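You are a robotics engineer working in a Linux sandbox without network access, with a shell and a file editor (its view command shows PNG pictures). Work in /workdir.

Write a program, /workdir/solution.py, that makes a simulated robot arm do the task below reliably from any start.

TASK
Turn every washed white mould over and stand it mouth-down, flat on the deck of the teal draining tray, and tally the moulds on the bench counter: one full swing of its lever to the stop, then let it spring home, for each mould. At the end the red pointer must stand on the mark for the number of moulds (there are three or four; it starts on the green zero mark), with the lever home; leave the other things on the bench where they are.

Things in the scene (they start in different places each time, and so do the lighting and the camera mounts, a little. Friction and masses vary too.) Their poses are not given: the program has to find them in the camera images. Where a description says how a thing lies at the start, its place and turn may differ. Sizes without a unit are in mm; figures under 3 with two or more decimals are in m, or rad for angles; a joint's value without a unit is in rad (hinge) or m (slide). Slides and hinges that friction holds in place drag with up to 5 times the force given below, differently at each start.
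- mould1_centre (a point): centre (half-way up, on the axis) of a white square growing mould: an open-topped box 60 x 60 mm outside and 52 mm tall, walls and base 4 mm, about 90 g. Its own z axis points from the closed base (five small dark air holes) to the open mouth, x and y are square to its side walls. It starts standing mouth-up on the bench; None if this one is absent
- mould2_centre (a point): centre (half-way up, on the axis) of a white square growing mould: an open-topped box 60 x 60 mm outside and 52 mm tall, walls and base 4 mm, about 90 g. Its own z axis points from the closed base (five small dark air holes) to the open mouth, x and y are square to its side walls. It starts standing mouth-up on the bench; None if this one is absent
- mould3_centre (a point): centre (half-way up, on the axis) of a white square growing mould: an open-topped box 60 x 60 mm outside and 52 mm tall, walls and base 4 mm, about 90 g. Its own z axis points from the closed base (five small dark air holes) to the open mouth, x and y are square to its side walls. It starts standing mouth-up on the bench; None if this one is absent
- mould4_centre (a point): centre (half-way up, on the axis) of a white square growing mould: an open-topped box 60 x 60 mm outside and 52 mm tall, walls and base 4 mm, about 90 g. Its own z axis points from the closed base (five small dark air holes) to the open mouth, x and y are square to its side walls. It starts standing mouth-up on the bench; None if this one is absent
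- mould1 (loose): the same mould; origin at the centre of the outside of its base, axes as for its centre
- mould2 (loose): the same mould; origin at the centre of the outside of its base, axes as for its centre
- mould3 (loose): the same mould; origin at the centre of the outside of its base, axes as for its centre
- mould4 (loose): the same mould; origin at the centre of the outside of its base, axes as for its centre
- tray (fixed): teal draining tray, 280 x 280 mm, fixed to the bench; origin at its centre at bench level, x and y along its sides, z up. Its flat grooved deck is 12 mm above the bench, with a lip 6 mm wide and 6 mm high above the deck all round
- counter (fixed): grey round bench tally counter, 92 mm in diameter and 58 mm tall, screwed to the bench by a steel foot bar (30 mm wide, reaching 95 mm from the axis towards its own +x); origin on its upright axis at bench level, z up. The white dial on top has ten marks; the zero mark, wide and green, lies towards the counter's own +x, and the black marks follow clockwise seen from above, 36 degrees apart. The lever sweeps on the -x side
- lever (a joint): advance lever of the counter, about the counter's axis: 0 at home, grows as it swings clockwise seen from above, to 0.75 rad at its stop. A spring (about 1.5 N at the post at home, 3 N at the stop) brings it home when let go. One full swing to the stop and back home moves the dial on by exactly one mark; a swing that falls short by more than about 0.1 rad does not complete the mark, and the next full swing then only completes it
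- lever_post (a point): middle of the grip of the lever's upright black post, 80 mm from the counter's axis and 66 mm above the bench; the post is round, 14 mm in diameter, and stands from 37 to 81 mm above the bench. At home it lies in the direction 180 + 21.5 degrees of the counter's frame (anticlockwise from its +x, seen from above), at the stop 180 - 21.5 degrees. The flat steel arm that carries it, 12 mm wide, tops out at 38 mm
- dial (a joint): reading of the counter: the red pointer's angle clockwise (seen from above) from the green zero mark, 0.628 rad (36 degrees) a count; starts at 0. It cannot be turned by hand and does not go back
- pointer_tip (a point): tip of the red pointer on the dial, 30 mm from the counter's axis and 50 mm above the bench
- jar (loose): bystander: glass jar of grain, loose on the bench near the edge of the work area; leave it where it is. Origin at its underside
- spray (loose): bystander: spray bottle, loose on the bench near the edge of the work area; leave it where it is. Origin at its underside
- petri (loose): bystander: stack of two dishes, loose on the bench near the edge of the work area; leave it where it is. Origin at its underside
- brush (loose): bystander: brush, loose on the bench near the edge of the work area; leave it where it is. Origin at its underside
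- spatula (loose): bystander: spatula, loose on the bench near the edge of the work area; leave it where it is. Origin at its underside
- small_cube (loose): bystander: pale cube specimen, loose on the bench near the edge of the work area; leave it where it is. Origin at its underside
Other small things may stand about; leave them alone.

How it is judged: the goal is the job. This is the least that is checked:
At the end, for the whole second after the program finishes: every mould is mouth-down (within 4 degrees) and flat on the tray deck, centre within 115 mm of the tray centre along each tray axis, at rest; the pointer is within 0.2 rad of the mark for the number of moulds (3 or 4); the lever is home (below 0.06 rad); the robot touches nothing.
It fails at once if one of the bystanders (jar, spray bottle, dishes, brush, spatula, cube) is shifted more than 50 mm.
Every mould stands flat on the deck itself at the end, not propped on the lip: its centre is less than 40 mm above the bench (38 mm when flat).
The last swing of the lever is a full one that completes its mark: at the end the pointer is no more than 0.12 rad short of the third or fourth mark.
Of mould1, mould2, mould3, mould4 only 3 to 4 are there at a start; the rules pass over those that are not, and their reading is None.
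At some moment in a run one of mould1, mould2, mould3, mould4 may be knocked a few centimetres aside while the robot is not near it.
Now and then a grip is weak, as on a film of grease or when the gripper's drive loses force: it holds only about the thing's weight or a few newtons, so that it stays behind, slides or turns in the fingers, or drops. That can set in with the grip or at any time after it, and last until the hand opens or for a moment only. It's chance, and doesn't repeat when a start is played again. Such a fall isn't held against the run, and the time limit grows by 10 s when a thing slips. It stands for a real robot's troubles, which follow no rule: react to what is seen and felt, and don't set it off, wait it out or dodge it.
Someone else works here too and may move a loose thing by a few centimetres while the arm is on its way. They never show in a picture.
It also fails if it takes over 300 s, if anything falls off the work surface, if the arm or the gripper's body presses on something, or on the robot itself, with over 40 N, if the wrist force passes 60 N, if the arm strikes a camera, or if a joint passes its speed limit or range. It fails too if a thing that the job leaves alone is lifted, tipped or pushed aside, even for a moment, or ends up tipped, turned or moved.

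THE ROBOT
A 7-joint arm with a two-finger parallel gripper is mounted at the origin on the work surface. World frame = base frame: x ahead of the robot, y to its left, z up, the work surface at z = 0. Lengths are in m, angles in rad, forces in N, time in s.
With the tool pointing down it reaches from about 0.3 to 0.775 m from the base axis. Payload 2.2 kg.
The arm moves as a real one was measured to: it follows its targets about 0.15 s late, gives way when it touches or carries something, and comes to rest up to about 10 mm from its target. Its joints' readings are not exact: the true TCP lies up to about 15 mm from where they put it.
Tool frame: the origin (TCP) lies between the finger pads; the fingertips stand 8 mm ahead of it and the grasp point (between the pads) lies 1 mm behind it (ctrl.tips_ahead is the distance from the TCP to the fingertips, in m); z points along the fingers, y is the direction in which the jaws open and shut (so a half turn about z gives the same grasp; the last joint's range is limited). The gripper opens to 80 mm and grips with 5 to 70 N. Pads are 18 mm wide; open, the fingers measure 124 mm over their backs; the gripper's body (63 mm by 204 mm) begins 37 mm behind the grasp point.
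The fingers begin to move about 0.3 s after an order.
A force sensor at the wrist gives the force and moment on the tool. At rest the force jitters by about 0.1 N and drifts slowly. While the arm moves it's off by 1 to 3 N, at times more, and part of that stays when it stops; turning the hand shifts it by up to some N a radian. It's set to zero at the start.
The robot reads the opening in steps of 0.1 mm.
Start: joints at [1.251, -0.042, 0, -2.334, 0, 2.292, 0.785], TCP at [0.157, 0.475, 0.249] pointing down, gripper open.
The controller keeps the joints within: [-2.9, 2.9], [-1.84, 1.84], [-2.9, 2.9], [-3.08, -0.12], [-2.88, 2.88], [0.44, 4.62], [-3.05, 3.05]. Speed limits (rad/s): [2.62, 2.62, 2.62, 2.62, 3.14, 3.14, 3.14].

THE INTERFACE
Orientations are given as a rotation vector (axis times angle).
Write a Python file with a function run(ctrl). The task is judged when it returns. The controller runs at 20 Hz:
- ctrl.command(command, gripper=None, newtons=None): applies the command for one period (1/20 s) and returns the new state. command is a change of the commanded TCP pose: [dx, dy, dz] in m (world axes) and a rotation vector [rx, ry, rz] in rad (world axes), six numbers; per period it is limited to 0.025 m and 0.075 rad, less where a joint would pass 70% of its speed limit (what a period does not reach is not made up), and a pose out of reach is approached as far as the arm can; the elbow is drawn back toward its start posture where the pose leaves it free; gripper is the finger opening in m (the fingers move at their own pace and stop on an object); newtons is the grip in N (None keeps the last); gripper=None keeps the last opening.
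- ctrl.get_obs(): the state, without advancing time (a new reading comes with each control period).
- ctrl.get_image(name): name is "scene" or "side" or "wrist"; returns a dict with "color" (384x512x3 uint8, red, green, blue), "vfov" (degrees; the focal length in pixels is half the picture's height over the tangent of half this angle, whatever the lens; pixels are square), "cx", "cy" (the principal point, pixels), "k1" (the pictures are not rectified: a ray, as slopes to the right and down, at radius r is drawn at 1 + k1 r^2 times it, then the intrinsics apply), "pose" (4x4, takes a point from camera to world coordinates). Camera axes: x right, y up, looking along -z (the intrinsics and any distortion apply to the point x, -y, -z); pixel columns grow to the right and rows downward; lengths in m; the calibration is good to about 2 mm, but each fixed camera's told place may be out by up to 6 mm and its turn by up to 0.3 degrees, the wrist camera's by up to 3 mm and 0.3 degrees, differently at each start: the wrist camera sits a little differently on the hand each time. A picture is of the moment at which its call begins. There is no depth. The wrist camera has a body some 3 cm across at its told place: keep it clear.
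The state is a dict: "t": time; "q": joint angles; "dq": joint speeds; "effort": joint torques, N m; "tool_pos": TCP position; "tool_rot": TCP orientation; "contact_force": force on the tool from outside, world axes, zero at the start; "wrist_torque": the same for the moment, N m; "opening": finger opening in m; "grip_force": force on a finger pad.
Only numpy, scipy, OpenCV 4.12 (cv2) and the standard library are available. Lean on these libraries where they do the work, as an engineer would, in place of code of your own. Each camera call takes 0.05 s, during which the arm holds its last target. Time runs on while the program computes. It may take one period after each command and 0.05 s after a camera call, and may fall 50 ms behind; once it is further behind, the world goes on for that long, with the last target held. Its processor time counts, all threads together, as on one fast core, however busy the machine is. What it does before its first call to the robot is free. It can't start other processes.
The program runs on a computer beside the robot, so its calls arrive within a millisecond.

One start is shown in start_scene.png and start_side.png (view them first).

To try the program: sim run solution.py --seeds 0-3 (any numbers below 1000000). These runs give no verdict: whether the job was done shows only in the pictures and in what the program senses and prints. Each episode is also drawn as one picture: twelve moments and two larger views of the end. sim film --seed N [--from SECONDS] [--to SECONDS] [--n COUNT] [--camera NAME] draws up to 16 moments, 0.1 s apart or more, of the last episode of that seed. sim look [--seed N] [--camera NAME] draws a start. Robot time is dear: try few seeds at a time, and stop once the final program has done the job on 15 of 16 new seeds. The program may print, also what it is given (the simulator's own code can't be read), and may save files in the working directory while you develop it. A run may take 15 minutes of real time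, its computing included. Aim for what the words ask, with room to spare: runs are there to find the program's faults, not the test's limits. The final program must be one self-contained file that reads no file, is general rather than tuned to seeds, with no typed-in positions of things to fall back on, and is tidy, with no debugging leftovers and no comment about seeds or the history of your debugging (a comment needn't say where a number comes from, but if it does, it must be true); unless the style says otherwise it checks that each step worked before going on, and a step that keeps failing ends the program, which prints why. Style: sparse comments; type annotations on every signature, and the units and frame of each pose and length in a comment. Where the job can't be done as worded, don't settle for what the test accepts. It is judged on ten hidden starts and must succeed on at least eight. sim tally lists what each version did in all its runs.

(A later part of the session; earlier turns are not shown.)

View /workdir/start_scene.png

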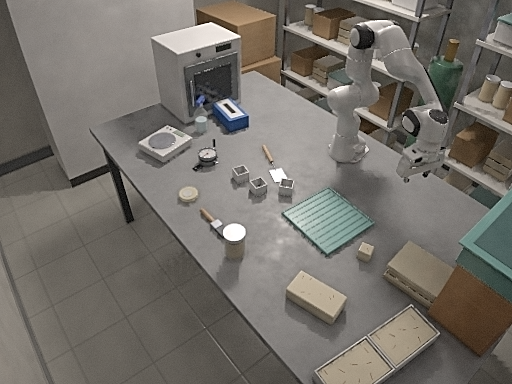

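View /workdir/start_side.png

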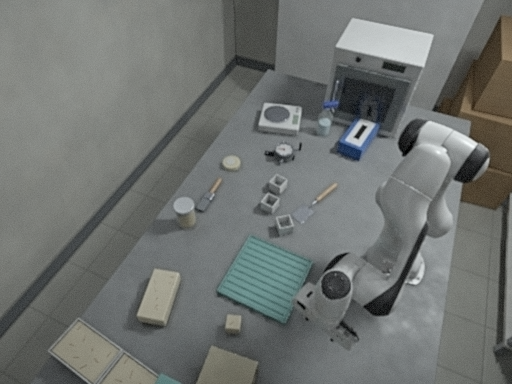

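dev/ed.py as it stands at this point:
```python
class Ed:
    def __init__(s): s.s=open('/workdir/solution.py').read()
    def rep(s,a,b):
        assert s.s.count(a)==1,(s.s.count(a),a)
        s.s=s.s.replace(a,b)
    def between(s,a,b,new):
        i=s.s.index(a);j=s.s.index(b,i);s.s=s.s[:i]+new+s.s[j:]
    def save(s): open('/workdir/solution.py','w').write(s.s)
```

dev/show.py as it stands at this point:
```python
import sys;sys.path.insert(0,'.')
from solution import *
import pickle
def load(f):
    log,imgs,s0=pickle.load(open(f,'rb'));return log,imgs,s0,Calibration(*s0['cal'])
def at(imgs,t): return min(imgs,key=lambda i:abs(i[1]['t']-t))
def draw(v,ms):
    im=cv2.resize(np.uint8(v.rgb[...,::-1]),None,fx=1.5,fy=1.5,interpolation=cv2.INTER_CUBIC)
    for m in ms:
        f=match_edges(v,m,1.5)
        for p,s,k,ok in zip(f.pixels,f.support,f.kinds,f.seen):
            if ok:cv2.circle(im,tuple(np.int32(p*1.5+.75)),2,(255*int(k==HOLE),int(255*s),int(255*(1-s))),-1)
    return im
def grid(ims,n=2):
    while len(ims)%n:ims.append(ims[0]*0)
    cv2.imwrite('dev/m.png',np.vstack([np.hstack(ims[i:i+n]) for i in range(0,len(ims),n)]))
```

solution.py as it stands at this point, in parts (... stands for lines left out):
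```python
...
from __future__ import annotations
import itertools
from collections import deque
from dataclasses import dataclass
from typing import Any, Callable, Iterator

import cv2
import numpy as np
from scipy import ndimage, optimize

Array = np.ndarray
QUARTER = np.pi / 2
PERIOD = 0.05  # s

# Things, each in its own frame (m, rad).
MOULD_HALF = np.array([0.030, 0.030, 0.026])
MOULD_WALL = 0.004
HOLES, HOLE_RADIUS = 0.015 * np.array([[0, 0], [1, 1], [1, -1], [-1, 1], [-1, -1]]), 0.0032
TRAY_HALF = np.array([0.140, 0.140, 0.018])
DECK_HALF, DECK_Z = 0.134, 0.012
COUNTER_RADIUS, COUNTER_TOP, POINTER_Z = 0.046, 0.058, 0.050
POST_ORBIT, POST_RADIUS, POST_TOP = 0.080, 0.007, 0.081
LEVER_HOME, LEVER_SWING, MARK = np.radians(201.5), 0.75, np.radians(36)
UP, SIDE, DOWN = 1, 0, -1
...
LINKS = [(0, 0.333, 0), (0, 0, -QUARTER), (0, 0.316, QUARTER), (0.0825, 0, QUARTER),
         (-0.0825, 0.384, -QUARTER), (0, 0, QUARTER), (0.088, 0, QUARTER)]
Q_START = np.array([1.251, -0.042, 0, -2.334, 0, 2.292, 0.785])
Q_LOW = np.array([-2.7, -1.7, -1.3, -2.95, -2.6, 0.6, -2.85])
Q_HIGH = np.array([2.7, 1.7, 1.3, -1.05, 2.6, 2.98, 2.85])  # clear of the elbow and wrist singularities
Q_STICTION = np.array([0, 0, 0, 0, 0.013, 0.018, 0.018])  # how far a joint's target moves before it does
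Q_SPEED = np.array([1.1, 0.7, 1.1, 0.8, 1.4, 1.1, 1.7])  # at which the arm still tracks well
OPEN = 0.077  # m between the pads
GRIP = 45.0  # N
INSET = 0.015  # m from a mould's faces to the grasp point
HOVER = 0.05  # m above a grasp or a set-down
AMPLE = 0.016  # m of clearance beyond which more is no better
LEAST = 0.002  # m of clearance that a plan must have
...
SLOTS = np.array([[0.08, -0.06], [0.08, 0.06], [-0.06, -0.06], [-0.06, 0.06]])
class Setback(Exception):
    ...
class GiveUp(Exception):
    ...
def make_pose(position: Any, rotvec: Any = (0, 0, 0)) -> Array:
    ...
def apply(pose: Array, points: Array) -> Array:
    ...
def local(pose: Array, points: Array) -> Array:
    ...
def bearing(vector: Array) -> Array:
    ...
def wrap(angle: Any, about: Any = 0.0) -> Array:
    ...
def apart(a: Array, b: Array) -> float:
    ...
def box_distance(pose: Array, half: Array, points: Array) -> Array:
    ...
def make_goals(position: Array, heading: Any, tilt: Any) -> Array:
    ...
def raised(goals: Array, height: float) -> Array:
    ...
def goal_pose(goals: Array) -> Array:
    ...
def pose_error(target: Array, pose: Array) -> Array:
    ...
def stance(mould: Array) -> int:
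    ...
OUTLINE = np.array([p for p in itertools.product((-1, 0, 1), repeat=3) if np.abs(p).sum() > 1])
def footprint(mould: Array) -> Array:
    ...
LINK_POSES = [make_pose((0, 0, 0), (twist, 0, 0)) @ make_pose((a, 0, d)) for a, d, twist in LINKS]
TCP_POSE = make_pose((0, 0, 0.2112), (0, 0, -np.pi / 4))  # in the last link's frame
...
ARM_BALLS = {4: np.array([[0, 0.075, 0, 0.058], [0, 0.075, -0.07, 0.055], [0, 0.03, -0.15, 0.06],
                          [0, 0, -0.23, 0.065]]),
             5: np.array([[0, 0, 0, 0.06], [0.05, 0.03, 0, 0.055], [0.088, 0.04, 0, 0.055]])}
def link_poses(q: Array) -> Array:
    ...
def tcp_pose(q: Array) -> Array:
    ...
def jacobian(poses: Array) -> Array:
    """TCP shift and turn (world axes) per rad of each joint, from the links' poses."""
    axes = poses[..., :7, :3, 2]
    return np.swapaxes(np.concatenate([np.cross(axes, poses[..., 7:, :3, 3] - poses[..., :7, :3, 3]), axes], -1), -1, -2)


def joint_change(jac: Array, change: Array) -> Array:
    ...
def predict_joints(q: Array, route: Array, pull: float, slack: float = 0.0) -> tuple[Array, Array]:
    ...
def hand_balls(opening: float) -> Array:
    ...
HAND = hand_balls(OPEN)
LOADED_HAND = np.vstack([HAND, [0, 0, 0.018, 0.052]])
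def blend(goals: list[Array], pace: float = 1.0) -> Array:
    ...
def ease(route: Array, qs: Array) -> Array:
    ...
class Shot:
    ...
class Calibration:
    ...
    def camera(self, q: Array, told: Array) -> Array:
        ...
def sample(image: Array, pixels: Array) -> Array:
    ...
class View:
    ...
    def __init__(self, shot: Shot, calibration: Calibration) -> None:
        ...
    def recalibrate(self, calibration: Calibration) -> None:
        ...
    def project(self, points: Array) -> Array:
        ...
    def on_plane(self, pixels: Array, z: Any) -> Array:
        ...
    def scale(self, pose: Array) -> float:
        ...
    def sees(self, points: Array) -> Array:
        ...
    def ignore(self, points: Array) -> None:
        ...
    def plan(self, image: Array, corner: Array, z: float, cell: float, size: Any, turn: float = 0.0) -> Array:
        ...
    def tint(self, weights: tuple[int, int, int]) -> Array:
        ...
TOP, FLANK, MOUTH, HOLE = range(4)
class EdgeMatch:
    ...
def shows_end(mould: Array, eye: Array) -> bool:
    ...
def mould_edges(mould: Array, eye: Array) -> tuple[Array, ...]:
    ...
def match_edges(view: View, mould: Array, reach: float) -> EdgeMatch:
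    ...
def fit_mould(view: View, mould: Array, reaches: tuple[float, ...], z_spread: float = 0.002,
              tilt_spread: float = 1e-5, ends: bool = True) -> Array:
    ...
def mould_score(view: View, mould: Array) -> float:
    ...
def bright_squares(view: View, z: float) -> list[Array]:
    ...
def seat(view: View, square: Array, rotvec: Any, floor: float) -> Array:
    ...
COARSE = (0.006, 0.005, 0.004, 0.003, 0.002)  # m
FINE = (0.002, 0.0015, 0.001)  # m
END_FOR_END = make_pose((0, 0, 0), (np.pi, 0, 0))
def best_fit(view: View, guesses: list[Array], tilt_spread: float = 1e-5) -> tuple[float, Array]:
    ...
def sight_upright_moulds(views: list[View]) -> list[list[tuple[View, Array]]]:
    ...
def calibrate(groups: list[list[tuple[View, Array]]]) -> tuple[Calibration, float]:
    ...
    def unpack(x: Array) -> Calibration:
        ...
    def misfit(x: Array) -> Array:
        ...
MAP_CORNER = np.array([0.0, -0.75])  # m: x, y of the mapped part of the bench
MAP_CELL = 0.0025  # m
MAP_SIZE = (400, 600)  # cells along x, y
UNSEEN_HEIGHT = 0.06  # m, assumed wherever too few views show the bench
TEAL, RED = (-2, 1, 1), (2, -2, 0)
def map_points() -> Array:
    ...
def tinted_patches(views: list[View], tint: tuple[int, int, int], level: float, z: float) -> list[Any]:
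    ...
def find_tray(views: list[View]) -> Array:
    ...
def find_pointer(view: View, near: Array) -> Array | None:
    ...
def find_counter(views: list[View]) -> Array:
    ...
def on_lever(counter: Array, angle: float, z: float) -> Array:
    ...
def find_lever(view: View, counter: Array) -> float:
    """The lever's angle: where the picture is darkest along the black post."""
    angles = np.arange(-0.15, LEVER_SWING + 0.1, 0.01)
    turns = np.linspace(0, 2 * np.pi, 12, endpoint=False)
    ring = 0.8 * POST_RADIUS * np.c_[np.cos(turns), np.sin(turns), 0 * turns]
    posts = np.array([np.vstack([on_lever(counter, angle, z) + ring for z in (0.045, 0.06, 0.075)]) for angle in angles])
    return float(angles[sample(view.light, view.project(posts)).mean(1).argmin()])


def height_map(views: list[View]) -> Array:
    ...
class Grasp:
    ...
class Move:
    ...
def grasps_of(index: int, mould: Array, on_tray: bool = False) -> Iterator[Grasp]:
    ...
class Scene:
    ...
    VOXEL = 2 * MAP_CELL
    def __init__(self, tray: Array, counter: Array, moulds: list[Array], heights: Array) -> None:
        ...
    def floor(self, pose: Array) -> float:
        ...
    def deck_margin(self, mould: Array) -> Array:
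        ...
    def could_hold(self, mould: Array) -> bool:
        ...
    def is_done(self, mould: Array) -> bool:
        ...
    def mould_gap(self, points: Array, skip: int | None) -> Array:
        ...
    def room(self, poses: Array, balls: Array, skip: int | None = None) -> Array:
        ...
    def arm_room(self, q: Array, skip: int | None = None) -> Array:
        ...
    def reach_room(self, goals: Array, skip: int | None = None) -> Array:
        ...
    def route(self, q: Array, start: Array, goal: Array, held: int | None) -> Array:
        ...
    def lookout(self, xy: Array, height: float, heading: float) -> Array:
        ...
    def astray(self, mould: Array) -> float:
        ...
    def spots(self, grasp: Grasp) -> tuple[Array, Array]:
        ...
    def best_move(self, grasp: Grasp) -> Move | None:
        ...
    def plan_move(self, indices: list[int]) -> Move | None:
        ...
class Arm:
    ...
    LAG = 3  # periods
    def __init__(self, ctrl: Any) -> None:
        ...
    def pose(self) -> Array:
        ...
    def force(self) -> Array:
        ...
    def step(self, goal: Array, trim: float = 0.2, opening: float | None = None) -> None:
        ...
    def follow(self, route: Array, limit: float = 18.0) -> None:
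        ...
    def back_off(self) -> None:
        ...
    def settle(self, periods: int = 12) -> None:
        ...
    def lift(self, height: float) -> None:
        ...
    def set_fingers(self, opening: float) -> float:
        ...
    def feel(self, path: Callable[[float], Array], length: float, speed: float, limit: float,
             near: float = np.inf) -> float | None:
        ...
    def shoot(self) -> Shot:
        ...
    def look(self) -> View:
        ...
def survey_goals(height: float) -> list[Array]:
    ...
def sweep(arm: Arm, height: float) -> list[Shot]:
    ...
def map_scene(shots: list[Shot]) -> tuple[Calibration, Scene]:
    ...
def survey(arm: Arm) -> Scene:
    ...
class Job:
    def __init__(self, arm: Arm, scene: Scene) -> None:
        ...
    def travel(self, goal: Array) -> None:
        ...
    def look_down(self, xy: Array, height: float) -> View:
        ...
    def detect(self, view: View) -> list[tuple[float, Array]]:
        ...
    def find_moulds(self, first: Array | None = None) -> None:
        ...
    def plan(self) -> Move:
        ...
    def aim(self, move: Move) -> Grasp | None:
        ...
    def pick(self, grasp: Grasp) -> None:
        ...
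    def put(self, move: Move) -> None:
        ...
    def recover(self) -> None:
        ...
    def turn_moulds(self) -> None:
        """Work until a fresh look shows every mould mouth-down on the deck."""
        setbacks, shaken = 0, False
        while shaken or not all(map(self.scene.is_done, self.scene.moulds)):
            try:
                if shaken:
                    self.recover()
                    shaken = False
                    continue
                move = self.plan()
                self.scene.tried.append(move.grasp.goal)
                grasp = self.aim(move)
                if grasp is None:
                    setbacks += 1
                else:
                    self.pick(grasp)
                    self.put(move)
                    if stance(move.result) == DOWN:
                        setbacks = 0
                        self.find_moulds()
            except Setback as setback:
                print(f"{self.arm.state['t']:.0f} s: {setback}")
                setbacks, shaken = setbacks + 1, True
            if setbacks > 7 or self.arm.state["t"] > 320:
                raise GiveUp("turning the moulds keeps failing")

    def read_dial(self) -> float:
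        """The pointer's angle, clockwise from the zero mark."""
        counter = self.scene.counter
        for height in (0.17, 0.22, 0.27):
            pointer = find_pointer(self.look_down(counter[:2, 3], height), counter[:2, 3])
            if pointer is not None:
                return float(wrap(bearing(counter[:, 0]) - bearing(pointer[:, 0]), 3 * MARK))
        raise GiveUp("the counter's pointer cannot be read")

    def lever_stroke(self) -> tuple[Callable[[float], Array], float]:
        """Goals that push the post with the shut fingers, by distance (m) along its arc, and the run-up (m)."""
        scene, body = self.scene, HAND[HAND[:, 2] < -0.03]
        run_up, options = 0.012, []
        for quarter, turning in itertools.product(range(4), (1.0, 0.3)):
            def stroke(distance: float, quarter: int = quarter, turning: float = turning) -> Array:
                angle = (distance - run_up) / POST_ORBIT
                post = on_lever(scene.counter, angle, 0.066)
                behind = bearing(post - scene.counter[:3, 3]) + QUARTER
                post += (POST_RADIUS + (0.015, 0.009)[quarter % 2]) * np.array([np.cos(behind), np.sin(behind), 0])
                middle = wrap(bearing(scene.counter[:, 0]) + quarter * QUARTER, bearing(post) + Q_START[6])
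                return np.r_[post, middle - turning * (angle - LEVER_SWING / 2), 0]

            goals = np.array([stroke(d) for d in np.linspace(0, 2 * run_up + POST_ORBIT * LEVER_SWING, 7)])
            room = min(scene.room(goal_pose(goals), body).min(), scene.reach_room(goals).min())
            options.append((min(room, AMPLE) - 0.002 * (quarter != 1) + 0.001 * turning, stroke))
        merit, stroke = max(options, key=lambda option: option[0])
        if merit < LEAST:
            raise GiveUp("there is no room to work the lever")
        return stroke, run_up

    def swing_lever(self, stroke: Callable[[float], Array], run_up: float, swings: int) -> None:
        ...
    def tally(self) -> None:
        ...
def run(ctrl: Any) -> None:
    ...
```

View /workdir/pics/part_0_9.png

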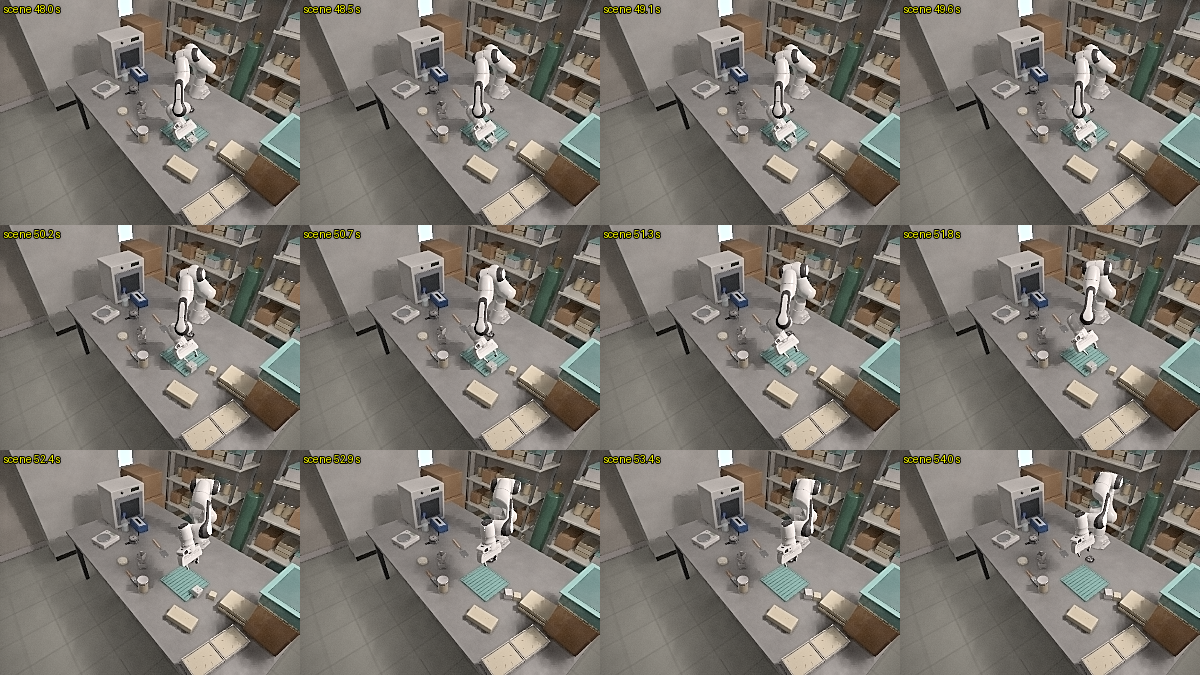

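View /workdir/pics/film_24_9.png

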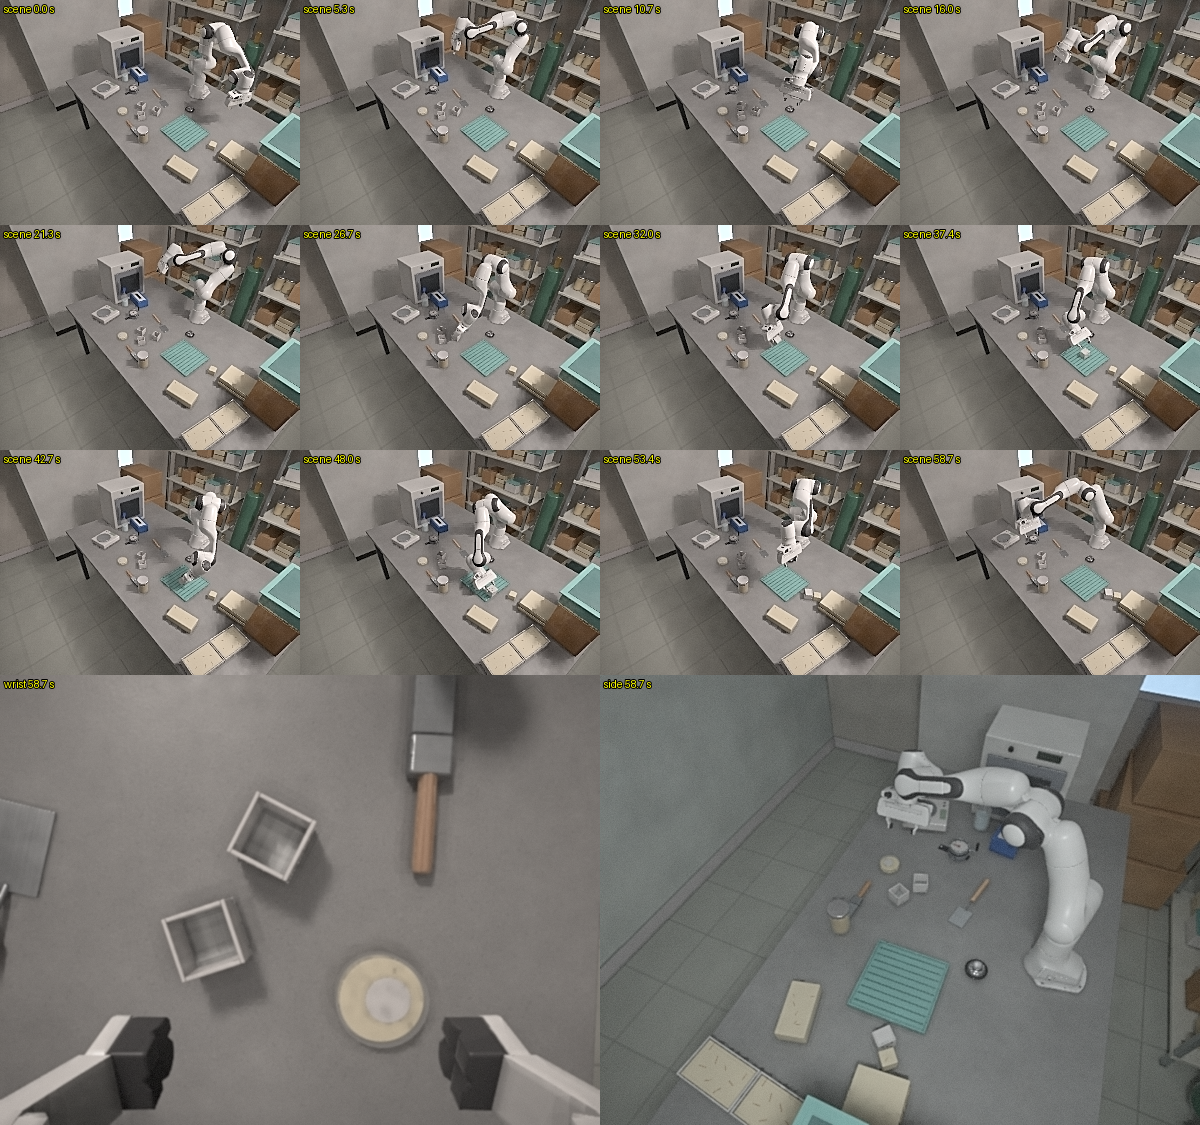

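```bash
cd /workdir; python - <<'E'
import sys;sys.path.insert(0,'dev')
from ed import Ed
e=Ed()
e.between("    def read_dial(self)","    def lever_stroke",'''    def read_dial(self) -> float:
        """The pointer's angle, clockwise from the zero mark, once the lever is seen to be home."""
        counter = self.scene.counter
        for height in (0.17, 0.22, 0.27):
            view = self.look_down(counter[:2, 3], height)
            pointer = find_pointer(view, counter[:2, 3])
            if pointer is not None and find_lever(view, np.c_[counter[:, :3], pointer[:, 3]]) < 0.06:
                return float(wrap(bearing(counter[:, 0]) - bearing(pointer[:, 0]), 3 * MARK))
        raise GiveUp("the counter's pointer cannot be read, or its lever is not home")

''')
e.rep('self.arm.state["t"] > 320','self.arm.state["t"] > DEADLINE')
e.rep("PERIOD = 0.05  # s\n","PERIOD = 0.05  # s\nDEADLINE = 320.0  # s: the time limit, and what two slips add to it\n")
e.rep('''    return np.swapaxes(np.concatenate([np.cross(axes, poses[..., 7:, :3, 3] - poses[..., :7, :3, 3]), axes], -1), -1, -2)
''','''    levers = poses[..., 7:, :3, 3] - poses[..., :7, :3, 3]
    return np.swapaxes(np.concatenate([np.cross(axes, levers), axes], -1), -1, -2)
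''')
e.rep('''    posts = np.array([np.vstack([on_lever(counter, angle, z) + ring for z in (0.045, 0.06, 0.075)]) for angle in angles])
''','''    posts = np.array([np.vstack([on_lever(counter, angle, z) + ring for z in (0.045, 0.06, 0.075)])
                      for angle in angles])
''')
e.save()
E
awk 'length>120{print FILENAME":"NR": "length}' solution.py; python -m pyflakes solution.py; python - <<'E'
import ast
t=ast.parse(open('solution.py').read());src=open('solution.py').read()
import re
for n in ast.walk(t):
    if isinstance(n,ast.FunctionDef):
        if n.returns is None or any(a.annotation is None and a.arg!='self' for a in n.args.args): print('ann',n.name)
        if len(re.findall(r'\b'+n.name+r'\b',src))<2: print('unused',n.name)
for n in t.body:
    if isinstance(n,ast.Assign):
        for x in ast.walk(n.targets[0]):
            if isinstance(x,ast.Name) and len(re.findall(r'\b'+x.id+r'\b',src))<2: print('unused',x.id)
E
sim run solution.py --seeds 100-103
```

```text
seed 100: ran (172.1 s, 10.4 s of it while the program computed)
  peaks (forces smoothed over 0.04 s; joint_speed as a share of its limit): {'wrist_N': 26.64, 'joint_speed': 0.54}; upsets: ['mould4 knocked at 8.7 s']
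  printed:
    survey: 2 moulds were found, not three or four
    60 s: the mould did not meet the deck as expected (-10 mm)
    the dial reads 3.01
    3 moulds are mouth-down on the tray and tallied
seed 101: ran (198.03 s, 8.53 s of it while the program computed)
  peaks (forces smoothed over 0.04 s; joint_speed as a share of its limit): {'wrist_N': 22.19, 'joint_speed': 0.49}; upsets: ['mould1 knocked at 32.5 s']
  printed:
    the dial reads 3.98
    4 moulds are mouth-down on the tray and tallied
seed 102: ran (211.16 s, 23.41 s of it while the program computed)
  peaks (forces smoothed over 0.04 s; joint_speed as a share of its limit): {'wrist_N': 5.79, 'joint_speed': 0.47}; upsets: ['mould2 knocked at 11.6 s', 'mould1 was moved 26 mm at 26.2 s']
  printed:
    74 s: only 3 of the 4 moulds can be found
    93 s: only 3 of the 4 moulds can be found
    113 s: only 3 of the 4 moulds can be found
    132 s: only 3 of the 4 moulds can be found
    152 s: only 3 of the 4 moulds can be found
    171 s: only 3 of the 4 moulds can be found
    190 s: only 3 of the 4 moulds can be found
    210 s: only 3 of the 4 moulds can be found
    stopped: turning the moulds keeps failing
seed 103: ran (163.35 s, 10.55 s of it while the program computed)
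  peaks (forces smoothed over 0.04 s; joint_speed as a share of its limit): {'wrist_N': 21.02, 'joint_speed': 0.52}; upsets: ['mould2 knocked at 25.0 s', 'mould1 was moved 18 mm at 29.1 s']
  printed:
    81 s: the mould slipped out of the fingers
    the dial reads 2.98
    3 moulds are mouth-down on the tray and tallied
seed 100 drawn, picture: /workdir/pics/film_28_100.png
seed 101 drawn, picture: /workdir/pics/film_28_101.png
seed 102 drawn, picture: /workdir/pics/film_28_102.png
seed 103 drawn, picture: /workdir/pics/film_28_103.png
4 run
```

View /workdir/pics/film_28_102.png

View /workdir/pics/film_28_100.png

```bash
cd /workdir; cat > dev/cut.py <<'E'

_ld=Job.look_down
def _l(s,*a):
    if s.arm.state['t']>75: raise GiveUp('enough')
    return _ld(s,*a)
Job.look_down=_l
E
cat solution.py dev/tail.py dev/cut.py > dev/run.py; sim run dev/run.py --seeds 100,102; cat dev/t1.py dev/t5.py
```

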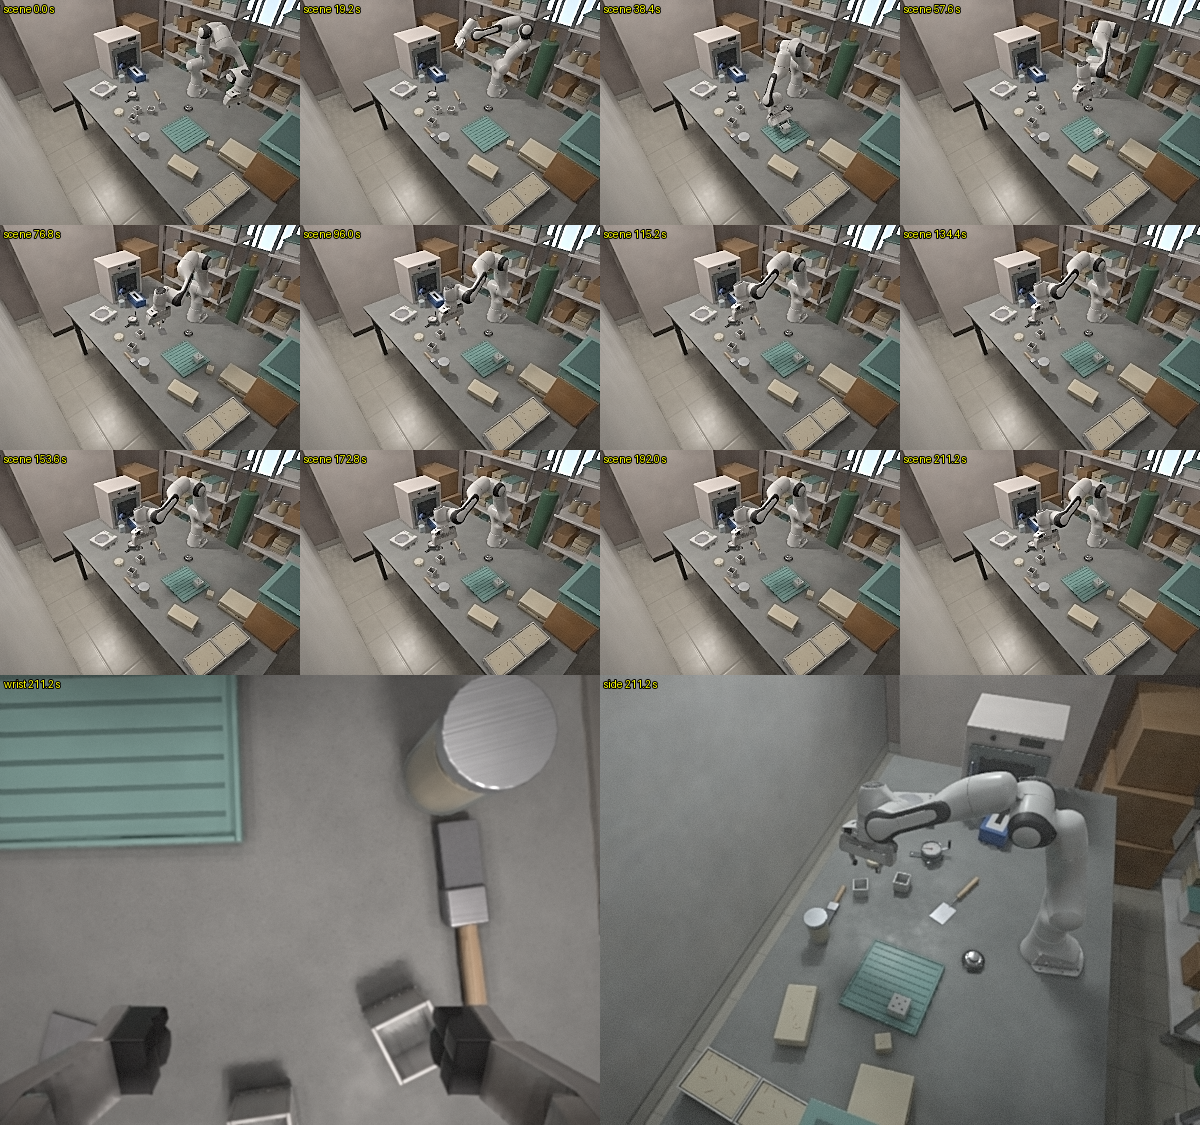

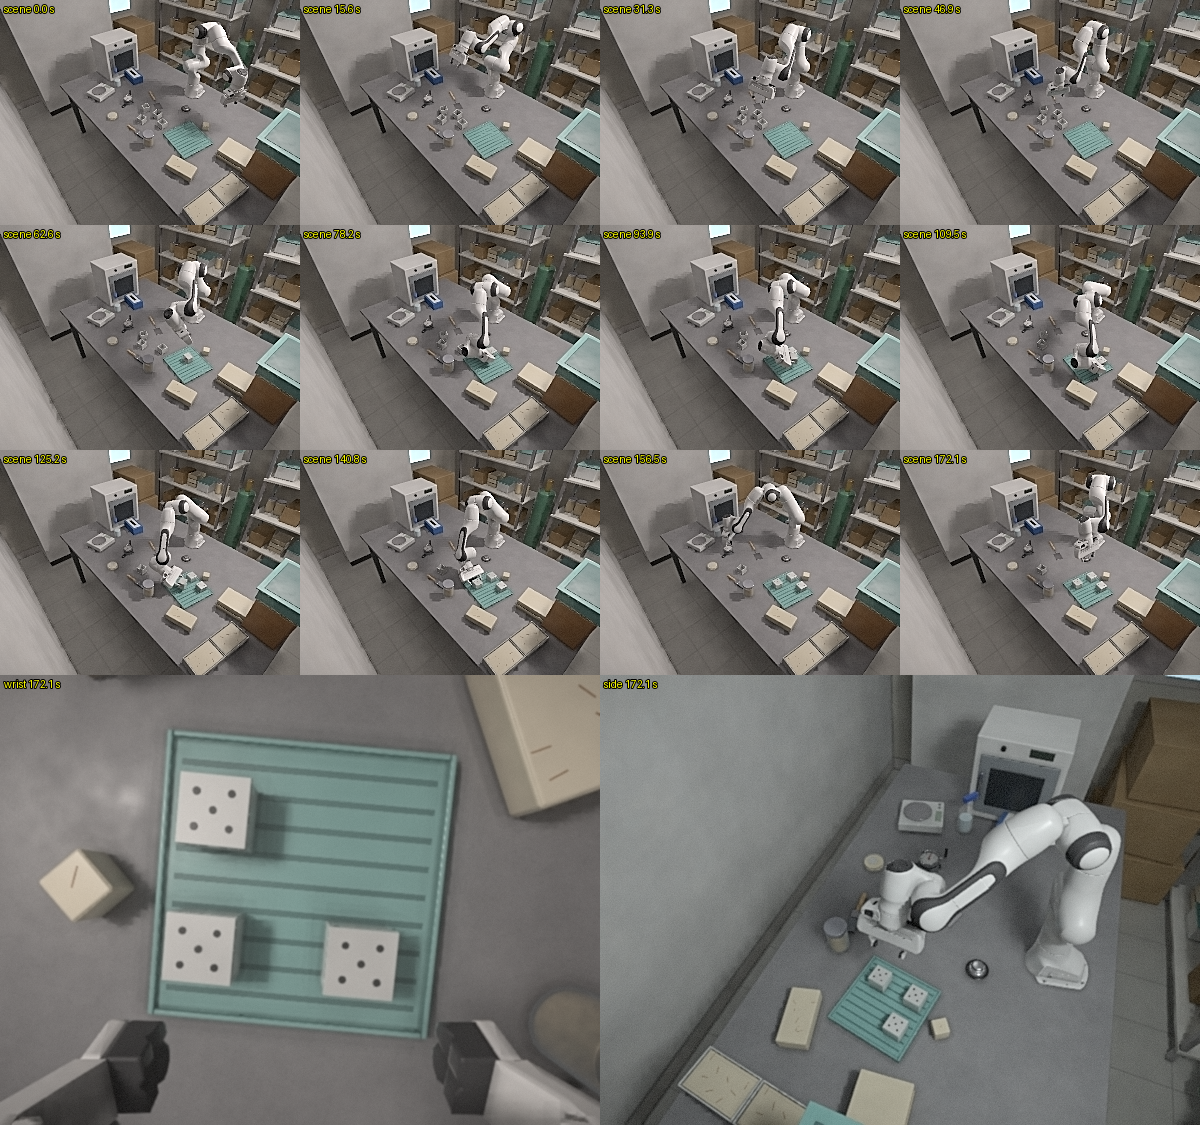

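```text
seed 100: ran (77.88 s, 8.78 s of it while the program computed)
  peaks (forces smoothed over 0.04 s; joint_speed as a share of its limit): {'wrist_N': 3.9, 'joint_speed': 0.48}; upsets: ['mould4 knocked at 8.7 s']
  printed:
    survey: 2 moulds were found, not three or four
    cal [ 0.     3.139 -5.512 -2.253 14.854 -7.63  -3.815] [-1.293  0.035 -0.376] tray [0.481 0.362] counter [ 0.554 -0.321] [array([0.483, 0.015, 0.026]), array([ 0.535, -0.108,  0.026]), array([0.53 , 0.129, 0.026])]
    [38.2] plan m0 [0.482 0.03  0.037 1.632 0.349] room 16 -> [ 0.453  0.367  0.057  2.952 -1.222] merit 24 cpu 0.12
    [47.9] aim [ 2.049 -4.336  2.901  9.093  0.   ] sc 0.87 cpu 0.33
    [56.3]  feel None 0.04200000000000001 [-0.135  0.769 -0.746] err [ 3.569  2.506 -3.598  7.06   4.341 -2.712] grip 45.0 0.059739999999999994
    [58.0]  feel 0.03300000000000001 0.043 [-1.134 -2.538  4.345] err [-0.368 -0.278 -2.41   1.685  0.424  1.924] grip 45.0 0.059739999999999994
    [59.5] plan m0 [0.431 0.371 0.057 2.952 0.524] room 16 -> [ 0.406  0.315  0.049  2.952 -1.047] merit 31 cpu 0.05
    [62.7] aim [  8.816  -0.302   2.982 -17.547  -0.   ] sc 0.88 cpu 0.25
    [70.0]  feel None 0.04200000000000001 [-0.016 -0.149 -1.291] err [  0.715   1.607  -1.281 -11.72   -2.172  -3.66 ] grip 45.0 0.059739999999999994
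    [71.9]  feel 0.03600000000000001 0.043 [ 0.234 -0.614  4.724] err [-0.047  0.102 -2.037  2.537  0.937 -1.605] grip 45.0 0.059739999999999994
    [74.9] detect ['0.95 -1@[394. 316.  39.] t0'] cpu 0.25
    [76.3] detect ['0.98 1@[533. 124.  27.] t0'] cpu 0.39
    stopped: enough
    /workdir/dev/r_22220137.pkl
seed 102: ran (78.36 s, 8.41 s of it while the program computed)
  peaks (forces smoothed over 0.04 s; joint_speed as a share of its limit): {'wrist_N': 4.57, 'joint_speed': 0.47}; upsets: ['mould2 knocked at 11.6 s', 'mould1 was moved 26 mm at 25.2 s']
  printed:
    cal [-0.     7.28   5.155 -4.336 19.139 -3.606 -0.805] [ 0.466 -0.394  3.322] tray [0.463 0.307] counter [ 0.521 -0.34 ] [array([ 0.517, -0.06 ,  0.026]), array([ 0.702, -0.079,  0.026]), array([ 0.609, -0.142,  0.026]), array([ 0.734, -0.05 ,  0.026])]
    [17.4] plan m0 [ 0.526 -0.072  0.037 -0.88   0.349] room 16 -> [ 0.463  0.296  0.057  1.491 -1.222] merit 23 cpu 0.15
    [26.1] aim [-0.503  0.061  0.387  2.922 -0.   ] sc 0.93 cpu 0.30
    [37.1]  feel None 0.04200000000000001 [-0.371  0.05  -1.653] err [  4.183   1.634  -2.739 -12.7    -1.383  -2.22 ] grip 45.0 0.059739999999999994
    [38.5]  feel 0.02925000000000001 0.043 [-1.148 -0.761  2.273] err [-0.34  -0.344 -4.201 -6.887 -0.398  9.596] grip 44.9 0.059739999999999994
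    [40.0] plan m0 [0.464 0.318 0.057 1.491 0.524] room 16 -> [ 0.409  0.377  0.049  1.491 -1.047] merit 31 cpu 0.06
    [43.2] aim [ 0.762 -1.178  0.173 -7.497 -0.   ] sc 0.99 cpu 0.30
    [51.3]  feel None 0.04200000000000001 [-0.568  0.03  -1.338] err [ 1.53   1.34  -1.857 -5.638  1.122  2.269] grip 44.9 0.059739999999999994
    [52.8]  feel 0.03000000000000001 0.043 [-1.581 -1.525  2.313] err [-0.649 -0.565 -3.803 -0.466  2.705  0.436] grip 44.9 0.059739999999999994
    [56.5] detect ['0.98 -1@[411. 391.  39.] t0'] cpu 0.33
    [58.7] detect ['0.95 1@[733. -50.  26.] t0', '0.97 1@[ 583. -134.   27.] t0'] cpu 0.28
    [59.6] detect ['0.97 1@[ 583. -134.   26.] t0', '0.97 1@[733. -50.  28.] t0'] cpu 0.48
    [61.1] detect [] cpu 0.28
    [63.2] detect ['0.99 1@[ 583. -134.   26.] t0'] cpu 0.36
    [64.4] detect ['0.96 1@[ 583. -134.   26.] t0'] cpu 0.35
    [65.7] detect [] cpu 0.25
    [66.8] detect [] cpu 0.53
    [68.2] detect ['0.99 -1@[410. 391.  39.] t0'] cpu 0.50
    [70.2] detect ['0.98 -1@[411. 392.  40.] t0'] cpu 0.29
    [71.6] detect ['0.98 -1@[411. 391.  40.] t0'] cpu 0.34
    [73.0] detect [] cpu 0.40
    73 s: only 3 of the 4 moulds can be found
    [74.8] detect ['0.93 1@[734. -50.  25.] t0'] cpu 0.35
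    [76.8] detect ['0.99 -1@[411. 391.  40.] t0'] cpu 0.35
    stopped: enough
    /workdir/dev/r_22219276.pkl
seed 100 drawn, picture: /workdir/pics/film_30_100.png
seed 102 drawn, picture: /workdir/pics/film_30_102.png
2 run
import sys;sys.path.insert(0,'.')
from solution import *
import solution as S
import pickle,glob,time
cv2.setNumThreads(1)
np.set_printoptions(precision=3,suppress=True,linewidth=170)
for n in('sight_upright_moulds','calibrate','find_tray','find_counter','height_map'):
    def w(n,f):
        def g(*a):
            t=time.time();r=f(*a);print(f'{n} {time.time()-t:.2f}',[len(x) for x in r] if n[0]=='s' else r[1] if n[0]=='c' else '',end='; ');return r
        return g
    setattr(S,n,w(n,getattr(S,n)))
out=[]
for f in sys.argv[1:]:
    d=pickle.load(open(f,'rb'))
    shots=[Shot(im,o['q']) for _,im,o in d[1][2:]] if len(d)==2 else [Shot(im,o['q']) for im,o in d[1] if o["t"]<18]
    t=time.time();cal,sc=map_scene(shots);print('\n',f,time.time()-t,cal.joints*1e3,cal.mount[:3,3]*1e3,sc.tray[:2,3],sc.counter[:2,3],bearing(sc.counter[:,0]))
    pickle.dump((cal,sc),open(f.replace('.pkl','.scene'),'wb'))
    im=cv2.applyColorMap(np.clip(sc.heights/.15*255,0,255).astype(np.uint8),cv2.COLORMAP_TURBO)
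    im=cv2.resize(im,None,fx=3,fy=3,interpolation=cv2.INTER_NEAREST)
    for T,h in [(m,.03) for m in sc.moulds]+[(sc.tray,.14)]:
        p=apply(T,np.array([[h,h,0],[h,-h,0],[-h,-h,0],[-h,h,0]]))[:,:2];cv2.polylines(im,[np.int32((p-MAP_CORNER)/.005*3+1)[:,::-1]],True,(255,255,255))
    out.append(im[::-1,::-1][:520])
    job=Job(None,sc)
    try:
      while not all(map(sc.is_done,sc.moulds)):
        t=time.time();r=job.plan();print(f"{time.time()-t:.2f} m{r.grasp.index} {r.grasp.goal} room {r.grasp.room*1e3:.0f} -> {r.set_down} merit {r.merit*1e3:.0f}",stance(r.result));sc.moulds[r.grasp.index]=r.result
      s,_=job.lever_stroke();print(s(0),s(.07))
    except (Setback,GiveUp) as e:print('FAIL',e)
if len(out)%2:out.append(out[0]*0)
cv2.imwrite('dev/m.png',np.vstack([np.hstack(out[i:i+2]) for i in range(0,len(out),2)]))
for g in [survey_goals(h) for h in(.42,)]:
    r=np.vstack([blend([a,b]) for a,b in zip([make_goals(np.array([.157,.475,.249]),1.251,0)]+g,g)]);qs,ok=predict_joints(Q_START,r,.03);print(ok,len(r),qs.min(0),qs.max(0),np.abs(np.diff(qs,axis=0)).max(0)*20/Q_SPEED)
import sys;sys.path.insert(0,'dev')
from show import *
np.set_printoptions(precision=1,suppress=True,linewidth=190)
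log,imgs,s0,cal=load(sys.argv[1])
a,b,k=map(float,sys.argv[2:5])
for i,l in enumerate(log):
    if a<l['t']<b and i%k==0:
        T=tcp_pose(l['q']+cal.joints);e=pose_error(goal_pose(log[i-3]['goal']),T)
        print(f"{l['t']:.2f}",l['goal']*[1e3,1e3,1e3,57.3,57.3],'etool',e[:3]@T[:3,:3]*1e3,e[3:]*1e3,'F',l['contact_force'],f"{l['opening']*1e3:.1f} {l['grip_force']:.0f}",l["q"]*57.3)
```

```bash
cd /workdir; cat > dev/t11.py <<'E'
import sys;sys.path.insert(0,'dev')
from show import *
log,imgs,s0,cal=load(sys.argv[1]);a,b=map(float,sys.argv[2:4])
ims=[]
for im,o in imgs:
  if a<o['t']<b:
    v=View(Shot(im,o['q']),Calibration(np.zeros(7),np.eye(4)));ms=[];txt=[]
    for sq in bright_squares(v,0.052)[:8]:
        m=fit_mould(v,seat(v,sq,(0,0,0),0),COARSE+FINE,.01,.02);s=mould_score(v,m)
        if s>.55: ms.append(m);txt.append(f"{s:.2f}{'' if v.sees(footprint(m)).all() else '*'} {(m[:3,3]*1e3).round().astype(int)}")
    print(round(o['t'],1),*sorted(txt,key=lambda x:x.split('[')[1]),sep=' | ')
    if len(ms)>=2:ims.append(draw(v,ms))
grid(ims[:6])
E
export OMP_NUM_THREADS=1; python dev/t11.py dev/r_22219276.pkl 0 18; echo;python dev/t11.py dev/r_22220137.pkl 0 38
```

View /workdir/dev/m.png

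```text
1.5 | 0.65 [235 133  20] | 0.62 [356 213  26] | 0.67* [374 425  21]
2.0 | 0.65 [236 131  21] | 0.55 [354 209  21] | 0.58* [376 419  27]
2.5 | 0.68 [242 117  23] | 0.63 [360 195  20] | 0.63 [377 399  19] | 0.98* [528 -69  30]
3.0 | 0.63 [242 108  22] | 0.98 [526 -71  30]
3.5 | 0.66 [242 101  23] | 0.98* [525 -71  28]
4.0 | 0.57 [233  92  17]
4.5
5.2 | 1.00* [ 609 -155   21]
5.8
6.5
7.0 | 1.00* [ 607 -155   22]
7.5 | 1.00* [ 610 -156   27] | 0.97 [704 -92  24]
8.1 | 0.99 [ 613 -156   30] | 0.96* [520 -74  27] | 0.97 [706 -92  28]
8.6 | 1.00 [ 612 -155   28] | 0.97* [521 -74  28] | 0.98 [708 -92  30]
9.1 | 0.97* [523 -72  27] | 0.96 [710 -91  33]
9.6 | 0.59* [587 275  28] | 0.96 [713 -92  31]
10.2 | 0.64 [579 181  22] | 0.64* [595 372  27] | 0.95 [714 -92  31]
10.7 | 0.65* [576 196  31]
11.2
11.8 | 0.64 [383 422  16]
12.4 | 0.55 [436 521   8]
13.0 | 0.62 [370 428  29] | 0.62 [440 527   6]
13.4 | 0.64 [371 428  23] | 0.57 [438 525  10]
13.9 | 0.63* [239 130  26] | 0.63 [358 206  22] | 0.98* [530 -66  31]
14.3 | 0.95 [ 623 -151   30] | 0.98 [528 -67  30] | 0.59 [557 182  22] | 0.95 [748 -57  34]
14.8 | 0.96 [ 621 -151   31] | 0.96 [527 -67  30] | 0.59 [557 180  19] | 0.94 [747 -57  34]
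15.2 | 0.59 [ 529 -369   31] | 0.94 [ 618 -151   30] | 0.98 [527 -69  27] | 0.95 [743 -59  33]
15.7 | 0.96 [ 615 -153   29] | 0.96 [522 -70  28] | 0.95 [740 -61  31]
16.1 | 0.57 [ 532 -370   27] | 0.99 [ 615 -152   27] | 0.98 [521 -70  26] | 0.96 [738 -61  30]
16.6 | 0.99 [ 612 -154   23] | 0.95 [516 -74  27]
17.4 | 0.59* [ 598 -552   26]

1.5 | 0.59 [236 128  20]
2.0
2.5 | 0.59 [ 514 -136   30] | 0.57 [238 114  19] | 0.73 [493   3  34]
3.0 | 0.91 [ 511 -129   33] | 0.58 [238 110  14] | 0.95 [491   9  32] | 0.93 [538 122  31]
3.5 | 0.66 [ 506 -135   32] | 0.63* [235 104  15] | 0.77 [488   4  30] | 0.76 [535 118  29]
4.0 | 0.58 [229  99   8] | 0.71 [486   7  26]
4.5 | 0.71* [ 503 -133   23]
5.2 | 0.80 [ 505 -130   26]
5.8 | 0.75 [ 506 -129   23]
6.5
7.0
7.5 | 0.69* [627 -26  25]
8.1 | 0.97* [ 506 -127   28] | 0.95* [628 -32  26]
8.6 | 0.78* [629 -31  27]
9.1 | 0.73 [629 -24  31]
9.6 | 0.97 [536 126  29] | 0.94* [632 -31  31]
10.2 | 0.79 [536 130  29]
10.7
11.2
11.8
12.4 | 0.87* [539 129  33]
13.0 | 0.56 [356 284  20] | 0.57 [392 487  28] | 0.94* [540 131  32] | 0.56 [554 245  18]
13.4 | 0.82 [543 127  30]
13.9 | 0.67 [494   7  31] | 0.59 [541 122  33] | 0.62 [638 -30  30]
14.3 | 0.92 [ 546 -112   31] | 0.86 [492  13  32] | 0.96 [538 127  32] | 0.81 [635 -30  33]
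14.8 | 0.73 [ 544 -115   30] | 0.82 [490  10  34] | 0.76 [536 123  32] | 0.76 [634 -34  33]
15.2 | 0.64 [ 541 -121   30] | 0.68 [489   6  29] | 0.74 [633 -41  31]
15.7 | 0.91 [ 542 -114   29] | 0.94 [488   9  27] | 0.95 [534 123  27] | 0.90 [630 -34  30]
16.1 | 0.74 [ 538 -117   26] | 0.78 [486   8  24] | 0.74 [629 -35  26]
16.6 | 0.72 [ 538 -114   25]
17.4
22.5 | 0.57 [234 128  23] | 0.63 [358 277  18]
23.0
23.5 | 0.58* [495   1  31]
24.0 | 0.59 [ 529 -110   32] | 0.62 [238 106  18] | 0.96 [489   9  31] | 0.96* [536 123  29]
24.6 | 0.59* [234 103  17] | 0.76 [486   4  30]
25.1 | 0.69 [484   9  25]
25.6
26.2
26.8
27.4
28.0
28.5 | 0.68* [628 -27  20]
29.0 | 0.97 [ 539 -113   29]
29.5 | 0.76 [ 540 -109   29] | 0.78* [629 -29  28]
30.0 | 0.73 [629 -22  32]
30.5 | 0.97 [536 127  29]
31.1 | 0.78* [535 130  29]
31.6
32.1
32.7
33.3
33.9
34.3 | 0.81* [541 130  30]
34.8 | 0.56* [284 384  22] | 0.59 [541 124  34]
35.2 | 0.93 [ 546 -111   31] | 0.86 [491  14  32] | 0.95 [537 129  32] | 0.57 [563 230  24] | 0.86 [635 -29  32]
35.7 | 0.73 [ 544 -112   31] | 0.81 [490  11  32] | 0.78 [536 124  31] | 0.74 [634 -33  32]
36.1 | 0.65 [ 540 -119   31] | 0.65 [488   7  30] | 0.70 [534 127  31] | 0.74 [632 -39  31]
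36.6 | 0.93 [ 541 -113   30] | 0.95 [487  11  28] | 0.96 [533 124  27] | 0.91 [631 -31  29]
37.0 | 0.75 [ 538 -117   28] | 0.76 [485   9  27] | 0.67 [628 -33  29]
37.5 | 0.71 [ 539 -112   25]
```

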